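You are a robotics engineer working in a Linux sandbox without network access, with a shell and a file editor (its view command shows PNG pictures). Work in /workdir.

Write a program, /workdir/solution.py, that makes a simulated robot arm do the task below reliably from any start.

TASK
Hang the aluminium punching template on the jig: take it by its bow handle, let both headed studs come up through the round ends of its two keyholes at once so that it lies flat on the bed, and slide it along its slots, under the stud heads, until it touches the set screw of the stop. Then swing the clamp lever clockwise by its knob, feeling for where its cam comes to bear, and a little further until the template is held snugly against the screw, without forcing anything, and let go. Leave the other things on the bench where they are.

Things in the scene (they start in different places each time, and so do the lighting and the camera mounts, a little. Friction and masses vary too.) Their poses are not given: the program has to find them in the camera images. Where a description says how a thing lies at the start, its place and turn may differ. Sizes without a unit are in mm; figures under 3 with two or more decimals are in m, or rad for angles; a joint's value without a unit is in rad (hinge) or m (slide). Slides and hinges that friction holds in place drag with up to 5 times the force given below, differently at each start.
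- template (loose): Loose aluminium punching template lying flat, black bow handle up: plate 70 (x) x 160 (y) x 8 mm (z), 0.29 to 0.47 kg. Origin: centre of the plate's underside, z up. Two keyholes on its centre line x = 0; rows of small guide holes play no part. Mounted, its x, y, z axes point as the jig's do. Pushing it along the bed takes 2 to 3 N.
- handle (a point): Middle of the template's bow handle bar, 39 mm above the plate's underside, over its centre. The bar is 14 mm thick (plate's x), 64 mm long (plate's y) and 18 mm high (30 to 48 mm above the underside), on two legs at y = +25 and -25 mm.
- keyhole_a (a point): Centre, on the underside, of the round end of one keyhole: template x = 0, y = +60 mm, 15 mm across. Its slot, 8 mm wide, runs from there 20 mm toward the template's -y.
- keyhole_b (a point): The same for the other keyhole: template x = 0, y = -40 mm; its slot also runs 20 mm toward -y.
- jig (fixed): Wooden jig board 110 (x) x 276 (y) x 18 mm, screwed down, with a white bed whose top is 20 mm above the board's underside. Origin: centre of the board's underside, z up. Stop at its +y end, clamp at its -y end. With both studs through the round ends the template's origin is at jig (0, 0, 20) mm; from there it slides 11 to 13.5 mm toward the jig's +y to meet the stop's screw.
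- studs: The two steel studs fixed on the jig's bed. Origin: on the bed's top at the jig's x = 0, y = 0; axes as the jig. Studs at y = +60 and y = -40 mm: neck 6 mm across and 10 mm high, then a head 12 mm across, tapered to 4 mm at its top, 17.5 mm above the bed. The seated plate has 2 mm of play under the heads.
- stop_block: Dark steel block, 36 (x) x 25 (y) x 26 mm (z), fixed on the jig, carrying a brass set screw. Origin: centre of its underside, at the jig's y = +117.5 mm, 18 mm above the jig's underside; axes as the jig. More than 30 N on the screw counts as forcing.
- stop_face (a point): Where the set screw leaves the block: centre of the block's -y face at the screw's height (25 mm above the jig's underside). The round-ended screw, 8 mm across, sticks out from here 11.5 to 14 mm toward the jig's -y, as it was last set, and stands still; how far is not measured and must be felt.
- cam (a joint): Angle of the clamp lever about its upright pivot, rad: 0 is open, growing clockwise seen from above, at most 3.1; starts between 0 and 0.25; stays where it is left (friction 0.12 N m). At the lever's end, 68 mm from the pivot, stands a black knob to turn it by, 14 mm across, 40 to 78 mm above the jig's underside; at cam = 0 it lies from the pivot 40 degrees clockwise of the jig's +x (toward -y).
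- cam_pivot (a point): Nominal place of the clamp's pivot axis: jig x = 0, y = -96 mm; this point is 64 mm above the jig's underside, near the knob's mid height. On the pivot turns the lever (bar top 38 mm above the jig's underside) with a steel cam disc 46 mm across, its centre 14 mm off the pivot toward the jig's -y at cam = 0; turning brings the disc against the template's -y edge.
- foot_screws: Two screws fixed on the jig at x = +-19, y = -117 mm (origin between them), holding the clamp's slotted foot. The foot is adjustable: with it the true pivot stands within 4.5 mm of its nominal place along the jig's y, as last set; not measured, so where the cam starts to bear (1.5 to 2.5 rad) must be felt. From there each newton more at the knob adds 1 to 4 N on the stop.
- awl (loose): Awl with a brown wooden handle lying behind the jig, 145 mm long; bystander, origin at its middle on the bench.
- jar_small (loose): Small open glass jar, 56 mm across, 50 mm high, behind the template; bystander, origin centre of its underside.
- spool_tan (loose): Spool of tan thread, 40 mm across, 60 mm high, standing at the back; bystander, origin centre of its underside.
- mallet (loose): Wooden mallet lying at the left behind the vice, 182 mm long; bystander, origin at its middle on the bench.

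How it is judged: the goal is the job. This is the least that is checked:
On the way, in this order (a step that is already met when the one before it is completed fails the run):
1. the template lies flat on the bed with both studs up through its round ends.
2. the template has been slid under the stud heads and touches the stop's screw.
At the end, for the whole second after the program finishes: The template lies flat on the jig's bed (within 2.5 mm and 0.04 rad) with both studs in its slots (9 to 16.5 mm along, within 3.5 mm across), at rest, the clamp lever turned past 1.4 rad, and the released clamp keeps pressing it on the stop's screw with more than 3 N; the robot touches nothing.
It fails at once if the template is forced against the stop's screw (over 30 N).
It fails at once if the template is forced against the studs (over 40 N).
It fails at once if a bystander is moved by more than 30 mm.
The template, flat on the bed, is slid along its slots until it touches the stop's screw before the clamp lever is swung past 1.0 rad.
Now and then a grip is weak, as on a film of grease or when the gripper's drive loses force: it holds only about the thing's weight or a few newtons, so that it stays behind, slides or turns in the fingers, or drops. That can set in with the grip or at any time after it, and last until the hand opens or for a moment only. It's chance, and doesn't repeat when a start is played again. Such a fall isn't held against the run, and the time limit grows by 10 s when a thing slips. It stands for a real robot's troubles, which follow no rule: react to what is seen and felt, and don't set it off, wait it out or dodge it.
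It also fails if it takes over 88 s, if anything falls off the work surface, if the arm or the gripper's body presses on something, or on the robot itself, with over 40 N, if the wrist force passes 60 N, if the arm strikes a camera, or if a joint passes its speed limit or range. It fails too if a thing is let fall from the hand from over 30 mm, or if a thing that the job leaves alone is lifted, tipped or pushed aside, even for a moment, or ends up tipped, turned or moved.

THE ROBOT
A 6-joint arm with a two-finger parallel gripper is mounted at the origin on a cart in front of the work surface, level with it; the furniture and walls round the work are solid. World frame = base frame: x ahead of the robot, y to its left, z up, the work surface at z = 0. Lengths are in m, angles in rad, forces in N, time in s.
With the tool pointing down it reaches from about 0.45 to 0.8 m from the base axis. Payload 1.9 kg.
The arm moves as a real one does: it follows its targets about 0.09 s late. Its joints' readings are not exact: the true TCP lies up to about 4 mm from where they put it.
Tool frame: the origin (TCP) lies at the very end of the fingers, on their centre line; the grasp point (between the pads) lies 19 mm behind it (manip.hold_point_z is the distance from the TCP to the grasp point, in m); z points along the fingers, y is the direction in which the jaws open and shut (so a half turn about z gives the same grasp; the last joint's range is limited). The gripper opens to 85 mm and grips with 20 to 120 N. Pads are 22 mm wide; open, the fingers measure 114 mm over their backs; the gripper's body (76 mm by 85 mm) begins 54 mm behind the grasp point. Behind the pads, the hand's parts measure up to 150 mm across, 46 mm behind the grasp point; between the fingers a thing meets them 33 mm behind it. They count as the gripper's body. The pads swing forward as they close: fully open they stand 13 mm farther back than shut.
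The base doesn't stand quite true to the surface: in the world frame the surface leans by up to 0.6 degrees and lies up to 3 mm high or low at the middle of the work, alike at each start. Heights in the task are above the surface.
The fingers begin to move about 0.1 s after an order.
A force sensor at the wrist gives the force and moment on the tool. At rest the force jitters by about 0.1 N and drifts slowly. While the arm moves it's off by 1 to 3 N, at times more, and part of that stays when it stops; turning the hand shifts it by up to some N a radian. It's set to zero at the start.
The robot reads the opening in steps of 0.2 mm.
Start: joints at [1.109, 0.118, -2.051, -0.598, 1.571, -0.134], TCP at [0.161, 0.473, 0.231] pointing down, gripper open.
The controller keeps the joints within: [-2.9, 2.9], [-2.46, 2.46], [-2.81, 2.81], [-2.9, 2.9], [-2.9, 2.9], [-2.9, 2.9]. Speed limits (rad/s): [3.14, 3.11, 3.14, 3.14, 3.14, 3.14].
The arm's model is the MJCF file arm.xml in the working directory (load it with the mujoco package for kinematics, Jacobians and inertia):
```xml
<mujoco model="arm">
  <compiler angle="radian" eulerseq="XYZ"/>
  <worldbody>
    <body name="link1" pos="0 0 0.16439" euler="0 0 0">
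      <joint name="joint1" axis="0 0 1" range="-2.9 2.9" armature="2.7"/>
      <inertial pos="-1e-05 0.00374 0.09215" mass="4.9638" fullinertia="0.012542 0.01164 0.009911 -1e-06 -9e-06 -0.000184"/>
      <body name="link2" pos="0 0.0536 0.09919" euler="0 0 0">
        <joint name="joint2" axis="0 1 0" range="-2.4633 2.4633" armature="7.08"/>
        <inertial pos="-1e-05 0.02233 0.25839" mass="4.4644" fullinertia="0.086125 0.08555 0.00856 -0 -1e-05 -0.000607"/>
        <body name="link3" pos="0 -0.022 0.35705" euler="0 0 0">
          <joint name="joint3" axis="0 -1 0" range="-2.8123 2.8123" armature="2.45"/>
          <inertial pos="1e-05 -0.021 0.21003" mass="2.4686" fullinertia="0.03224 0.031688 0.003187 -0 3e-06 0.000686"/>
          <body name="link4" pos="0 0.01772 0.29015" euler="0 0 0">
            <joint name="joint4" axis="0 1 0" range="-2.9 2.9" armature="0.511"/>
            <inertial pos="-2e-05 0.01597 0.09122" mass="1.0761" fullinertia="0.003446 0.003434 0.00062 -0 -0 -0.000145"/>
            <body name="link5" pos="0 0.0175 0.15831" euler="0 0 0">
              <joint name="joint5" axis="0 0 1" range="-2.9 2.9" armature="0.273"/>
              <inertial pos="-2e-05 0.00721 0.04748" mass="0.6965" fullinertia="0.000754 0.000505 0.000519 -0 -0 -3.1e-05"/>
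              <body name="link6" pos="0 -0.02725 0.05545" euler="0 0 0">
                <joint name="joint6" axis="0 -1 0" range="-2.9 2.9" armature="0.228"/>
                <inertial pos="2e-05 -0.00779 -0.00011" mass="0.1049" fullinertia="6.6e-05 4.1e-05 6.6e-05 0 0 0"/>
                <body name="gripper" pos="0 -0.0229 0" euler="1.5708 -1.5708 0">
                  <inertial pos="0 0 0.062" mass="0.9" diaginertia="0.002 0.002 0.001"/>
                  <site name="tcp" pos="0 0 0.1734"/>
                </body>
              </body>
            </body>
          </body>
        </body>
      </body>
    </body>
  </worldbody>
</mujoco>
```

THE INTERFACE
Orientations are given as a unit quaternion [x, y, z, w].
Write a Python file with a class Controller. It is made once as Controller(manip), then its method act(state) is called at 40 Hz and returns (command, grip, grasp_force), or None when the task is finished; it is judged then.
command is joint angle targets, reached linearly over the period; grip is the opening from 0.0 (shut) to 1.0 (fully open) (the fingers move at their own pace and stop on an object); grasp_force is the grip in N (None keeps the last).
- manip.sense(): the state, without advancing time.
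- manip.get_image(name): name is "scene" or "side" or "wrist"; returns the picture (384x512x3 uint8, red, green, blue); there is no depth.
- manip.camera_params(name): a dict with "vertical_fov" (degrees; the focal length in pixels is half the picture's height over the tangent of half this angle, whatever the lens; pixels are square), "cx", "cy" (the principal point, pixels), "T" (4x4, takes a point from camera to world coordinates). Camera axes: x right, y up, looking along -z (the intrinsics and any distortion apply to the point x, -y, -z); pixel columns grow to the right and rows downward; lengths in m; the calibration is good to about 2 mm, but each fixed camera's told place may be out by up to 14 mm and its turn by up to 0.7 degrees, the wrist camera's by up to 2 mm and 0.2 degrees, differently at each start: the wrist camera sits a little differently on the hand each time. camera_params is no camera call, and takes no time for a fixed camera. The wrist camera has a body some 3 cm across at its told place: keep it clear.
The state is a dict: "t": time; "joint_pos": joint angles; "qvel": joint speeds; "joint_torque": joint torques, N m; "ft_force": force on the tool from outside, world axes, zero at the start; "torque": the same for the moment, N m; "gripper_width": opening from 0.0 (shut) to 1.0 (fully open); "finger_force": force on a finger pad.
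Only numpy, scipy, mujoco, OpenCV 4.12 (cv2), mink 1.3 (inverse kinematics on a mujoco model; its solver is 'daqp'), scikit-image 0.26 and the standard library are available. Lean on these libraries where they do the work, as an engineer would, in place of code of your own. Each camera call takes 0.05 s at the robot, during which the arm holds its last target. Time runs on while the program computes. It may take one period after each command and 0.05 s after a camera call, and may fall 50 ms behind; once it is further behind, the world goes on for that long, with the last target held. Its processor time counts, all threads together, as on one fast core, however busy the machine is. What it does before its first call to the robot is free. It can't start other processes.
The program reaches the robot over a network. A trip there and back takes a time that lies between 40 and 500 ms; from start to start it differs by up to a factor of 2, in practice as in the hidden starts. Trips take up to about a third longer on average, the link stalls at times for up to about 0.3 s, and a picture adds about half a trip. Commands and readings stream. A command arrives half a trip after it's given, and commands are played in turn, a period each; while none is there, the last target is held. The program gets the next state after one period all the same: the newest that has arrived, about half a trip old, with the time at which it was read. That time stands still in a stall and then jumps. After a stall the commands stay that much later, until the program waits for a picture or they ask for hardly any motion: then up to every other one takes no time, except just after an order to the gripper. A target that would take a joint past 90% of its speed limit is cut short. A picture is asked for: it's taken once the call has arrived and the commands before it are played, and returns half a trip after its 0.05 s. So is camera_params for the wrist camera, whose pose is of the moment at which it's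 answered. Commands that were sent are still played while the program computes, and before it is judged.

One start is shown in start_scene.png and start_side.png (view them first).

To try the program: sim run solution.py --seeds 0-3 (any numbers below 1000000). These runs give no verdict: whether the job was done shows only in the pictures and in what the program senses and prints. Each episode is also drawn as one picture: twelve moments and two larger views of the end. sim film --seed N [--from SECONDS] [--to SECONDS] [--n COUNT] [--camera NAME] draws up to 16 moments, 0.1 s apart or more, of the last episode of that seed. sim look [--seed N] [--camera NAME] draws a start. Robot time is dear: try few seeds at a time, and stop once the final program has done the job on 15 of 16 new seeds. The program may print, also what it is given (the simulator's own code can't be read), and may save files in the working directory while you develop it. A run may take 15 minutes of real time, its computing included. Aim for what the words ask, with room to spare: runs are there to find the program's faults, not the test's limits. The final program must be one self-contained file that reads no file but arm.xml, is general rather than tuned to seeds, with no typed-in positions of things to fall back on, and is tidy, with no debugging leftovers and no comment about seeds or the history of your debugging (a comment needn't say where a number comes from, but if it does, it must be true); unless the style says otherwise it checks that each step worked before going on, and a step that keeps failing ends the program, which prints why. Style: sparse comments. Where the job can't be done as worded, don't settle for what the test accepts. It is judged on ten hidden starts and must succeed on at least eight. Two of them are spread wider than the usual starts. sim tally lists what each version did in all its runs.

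View /workdir/start_scene.png

View /workdir/start_side.png

```bash
cd /workdir; ls -la; cat arm.xml | head -5; sim --help; sim run --help; sim look --help; sim film --help; nproc
```

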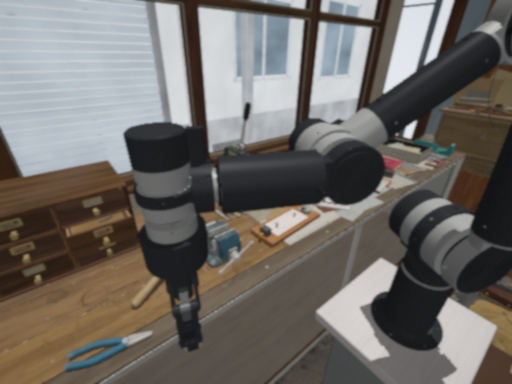

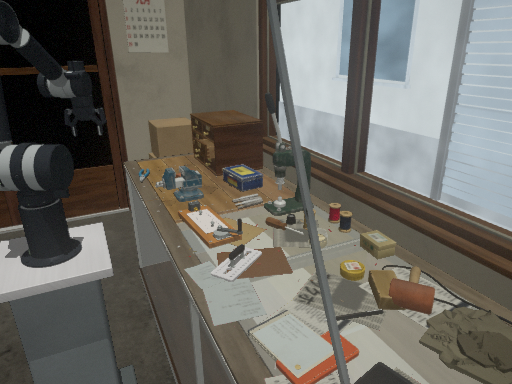

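```text
total 540
drwxr-xr-x  3 agent agent   4096 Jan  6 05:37 .
drwxr-xr-x 23 root  root    4096 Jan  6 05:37 ..
-rw-r--r--  1 agent agent   2075 Jan  1  1970 arm.xml
drwxr-xr-x  2 agent agent   4096 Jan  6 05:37 pics
-rw-r--r--  1 agent agent 226297 Jan  1  1970 start_scene.png
-rw-r--r--  1 agent agent 307028 Jan  1  1970 start_side.png
<mujoco model="arm">
  <compiler angle="radian" eulerseq="XYZ"/>
  <worldbody>
    <body name="link1" pos="0 0 0.16439" euler="0 0 0">
      <joint name="joint1" axis="0 0 1" range="-2.9 2.9" armature="2.7"/>
usage: sim [-h] {run,look,film,tally} ...

positional arguments:
  {run,look,film,tally}

options:
  -h, --help            show this help message and exit
usage: sim run [-h] [--seeds SEEDS] [--film] program

positional arguments:
  program

options:
  -h, --help     show this help message and exit
  --seeds SEEDS
  --film
usage: sim look [-h] [--seed SEED] [--camera CAMERA]

options:
  -h, --help       show this help message and exit
  --seed SEED
  --camera CAMERA
usage: sim film [-h] [--seed SEED] [--from START] [--to STOP] [--n N]
                [--camera CAMERA]

options:
  -h, --help       show this help message and exit
  --seed SEED
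  --from START
  --to STOP
  --n N
  --camera CAMERA
4
```

```bash
cd /workdir; sim look --seed 0 --camera wrist; sim look --seed 1 --camera side; sim look --seed 2; ls pics; sim tally; python -c "
import cv2
for n in ['scene','side']:
    i=cv2.imread(f'start_{n}.png');c={'scene':i[150:290,190:400],'side':i[170:310,150:360]}[n]
    cv2.imwrite(f'/tmp/z_{n}.png',cv2.resize(c,None,fx=5,fy=5,interpolation=cv2.INTER_CUBIC))"
```

View /tmp/z_side.png

```text
picture: /workdir/pics/look_1.png
picture: /workdir/pics/look_2.png
picture: /workdir/pics/look_3.png
look_1.png
look_2.png
look_3.png
no runs yet
```

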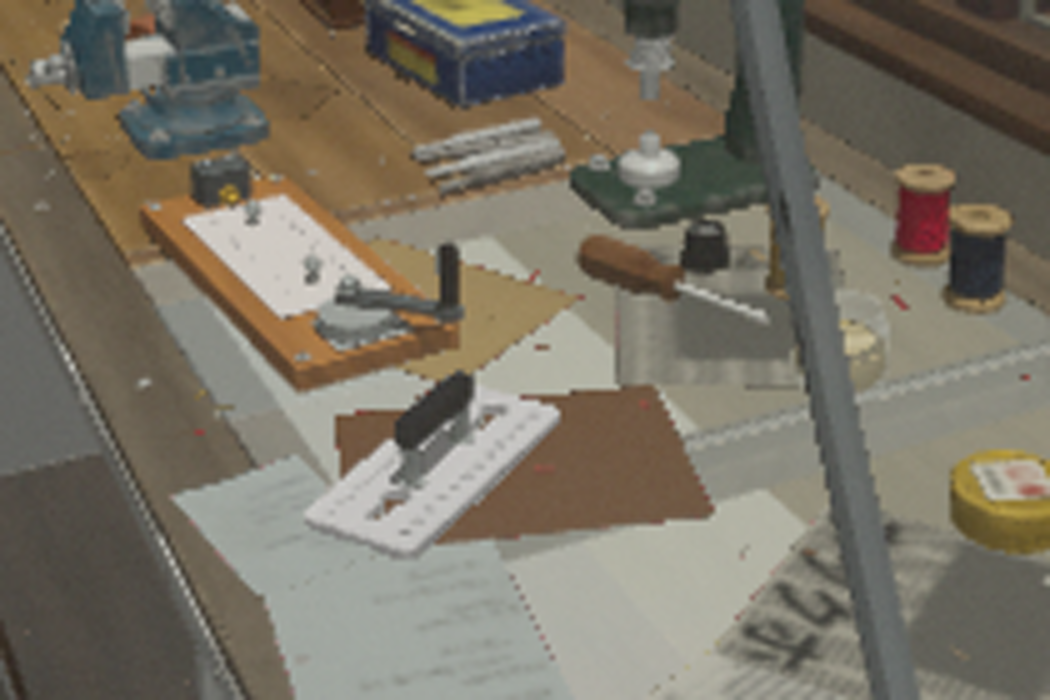

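View /workdir/pics/look_1.png

View /workdir/pics/look_2.png

View /workdir/pics/look_3.png

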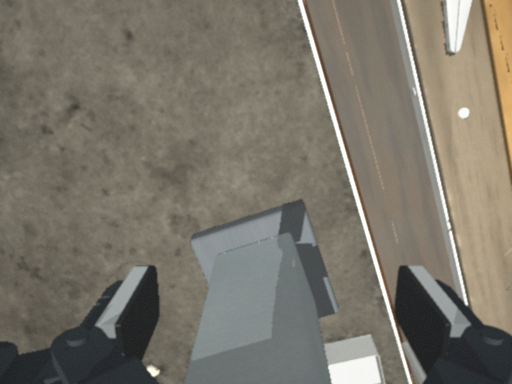

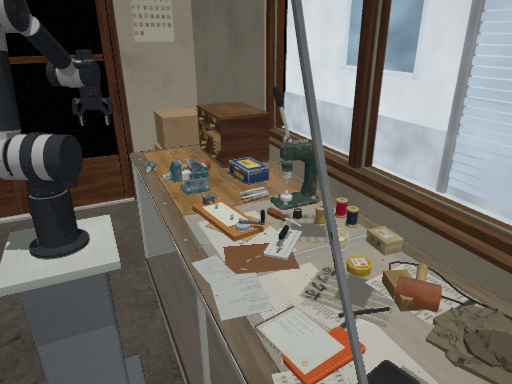

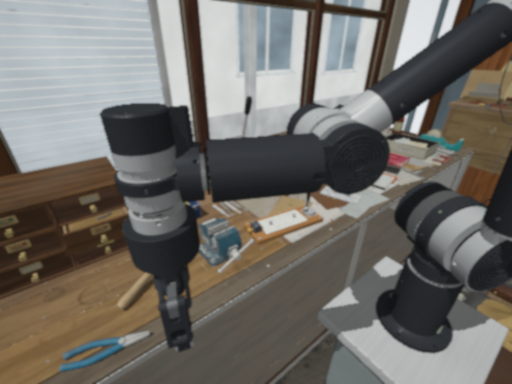

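```bash
cd /workdir; mkdir -p dev; cat > dev/p0.py <<'E'
import numpy as np, mujoco, pickle
np.set_printoptions(precision=4,suppress=True)
class Controller:
    def __init__(s,manip):
        s.m=manip
        m=mujoco.MjModel.from_xml_path('arm.xml');d=mujoco.MjData(m)
        st=manip.sense();print(st, manip.hold_point_z, [a for a in dir(manip) if not a.startswith('_')])
        d.qpos[:]=st['joint_pos'];mujoco.mj_kinematics(m,d)
        T=np.eye(4);T[:3,:3]=d.site_xmat[0].reshape(3,3);T[:3,3]=d.site_xpos[0];print(T)
        for n in ['scene','side','wrist']:
            p=manip.camera_params(n);print(n,p,manip.sense()['t'])
        print(np.linalg.inv(T)@np.array(p['T']))
    def act(s,st): return None
E
sim run dev/p0.py --seeds 0
```

```text
seed 0: ran (1.39 s)
  peaks (forces smoothed over 0.04 s; joint_speed as a share of its limit): {'wrist_N': 0.01, 'joint_speed': 0.0}
  printed:
    {'t': 0.0, 'joint_pos': array([ 1.109 ,  0.1182, -2.0514, -0.5976,  1.5708, -0.134 ]), 'qvel': array([ 0.0002, -0.0001, -0.0007,  0.0004, -0.0002,  0.0001]), 'joint_torque': array([  0.1296, -18.7097,  15.0627,  -4.3997,   0.0028,   0.0072]), 'ft_force': array([0., 0., 0.]), 'torque': array([-0.0001, -0.0008,  0.0005]), 'finger_force': 0.0, 'gripper_width': 1.0006908665105385} 0.0187 ['IKError', 'camera_params', 'get_image', 'hold_point_z', 'sense']
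    [[ 0.3219  0.9468 -0.0005  0.1609]
     [ 0.9468 -0.3219 -0.0011  0.4732]
     [-0.0012 -0.0002 -1.      0.2308]
     [ 0.      0.      0.      1.    ]]
    scene {'vertical_fov': 73.60403169792335, 'cx': 255.91790014930308, 'cy': 191.45437685359516, 'T': array([[-0.6333,  0.3608, -0.6846, -0.0803],
           [-0.7732, -0.3311,  0.5408,  0.5257],
           [-0.0316,  0.8719,  0.4887,  0.5526],
           [ 0.    ,  0.    ,  0.    ,  1.    ]])} 0.0
    side {'vertical_fov': 54.140056370131894, 'cx': 254.39365773526654, 'cy': 192.4296787465646, 'T': array([[ 0.9046,  0.1707, -0.3906,  0.1101],
           [-0.4256,  0.3116, -0.8496, -1.1185],
           [-0.0233,  0.9348,  0.3545,  0.5306],
           [ 0.    ,  0.    ,  0.    ,  1.    ]])} 0.0
    wrist {'vertical_fov': 50.974179281448514, 'cx': 262.0972914512485, 'cy': 192.79353116039826, 'T': array([[ 0.9472,  0.3071,  0.0924,  0.1809],
           [-0.3207,  0.9068,  0.2735,  0.5446],
           [ 0.0002, -0.2887,  0.9574,  0.3739],
           [ 0.    ,  0.    ,  0.    ,  1.    ]])} 0.05
    [[ 0.0013  0.9578  0.2876  0.0739]
     [ 1.     -0.0011 -0.0008 -0.004 ]
     [-0.0004  0.2876 -0.9578 -0.1431]
     [ 0.      0.      0.      1.    ]]
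1 run
```

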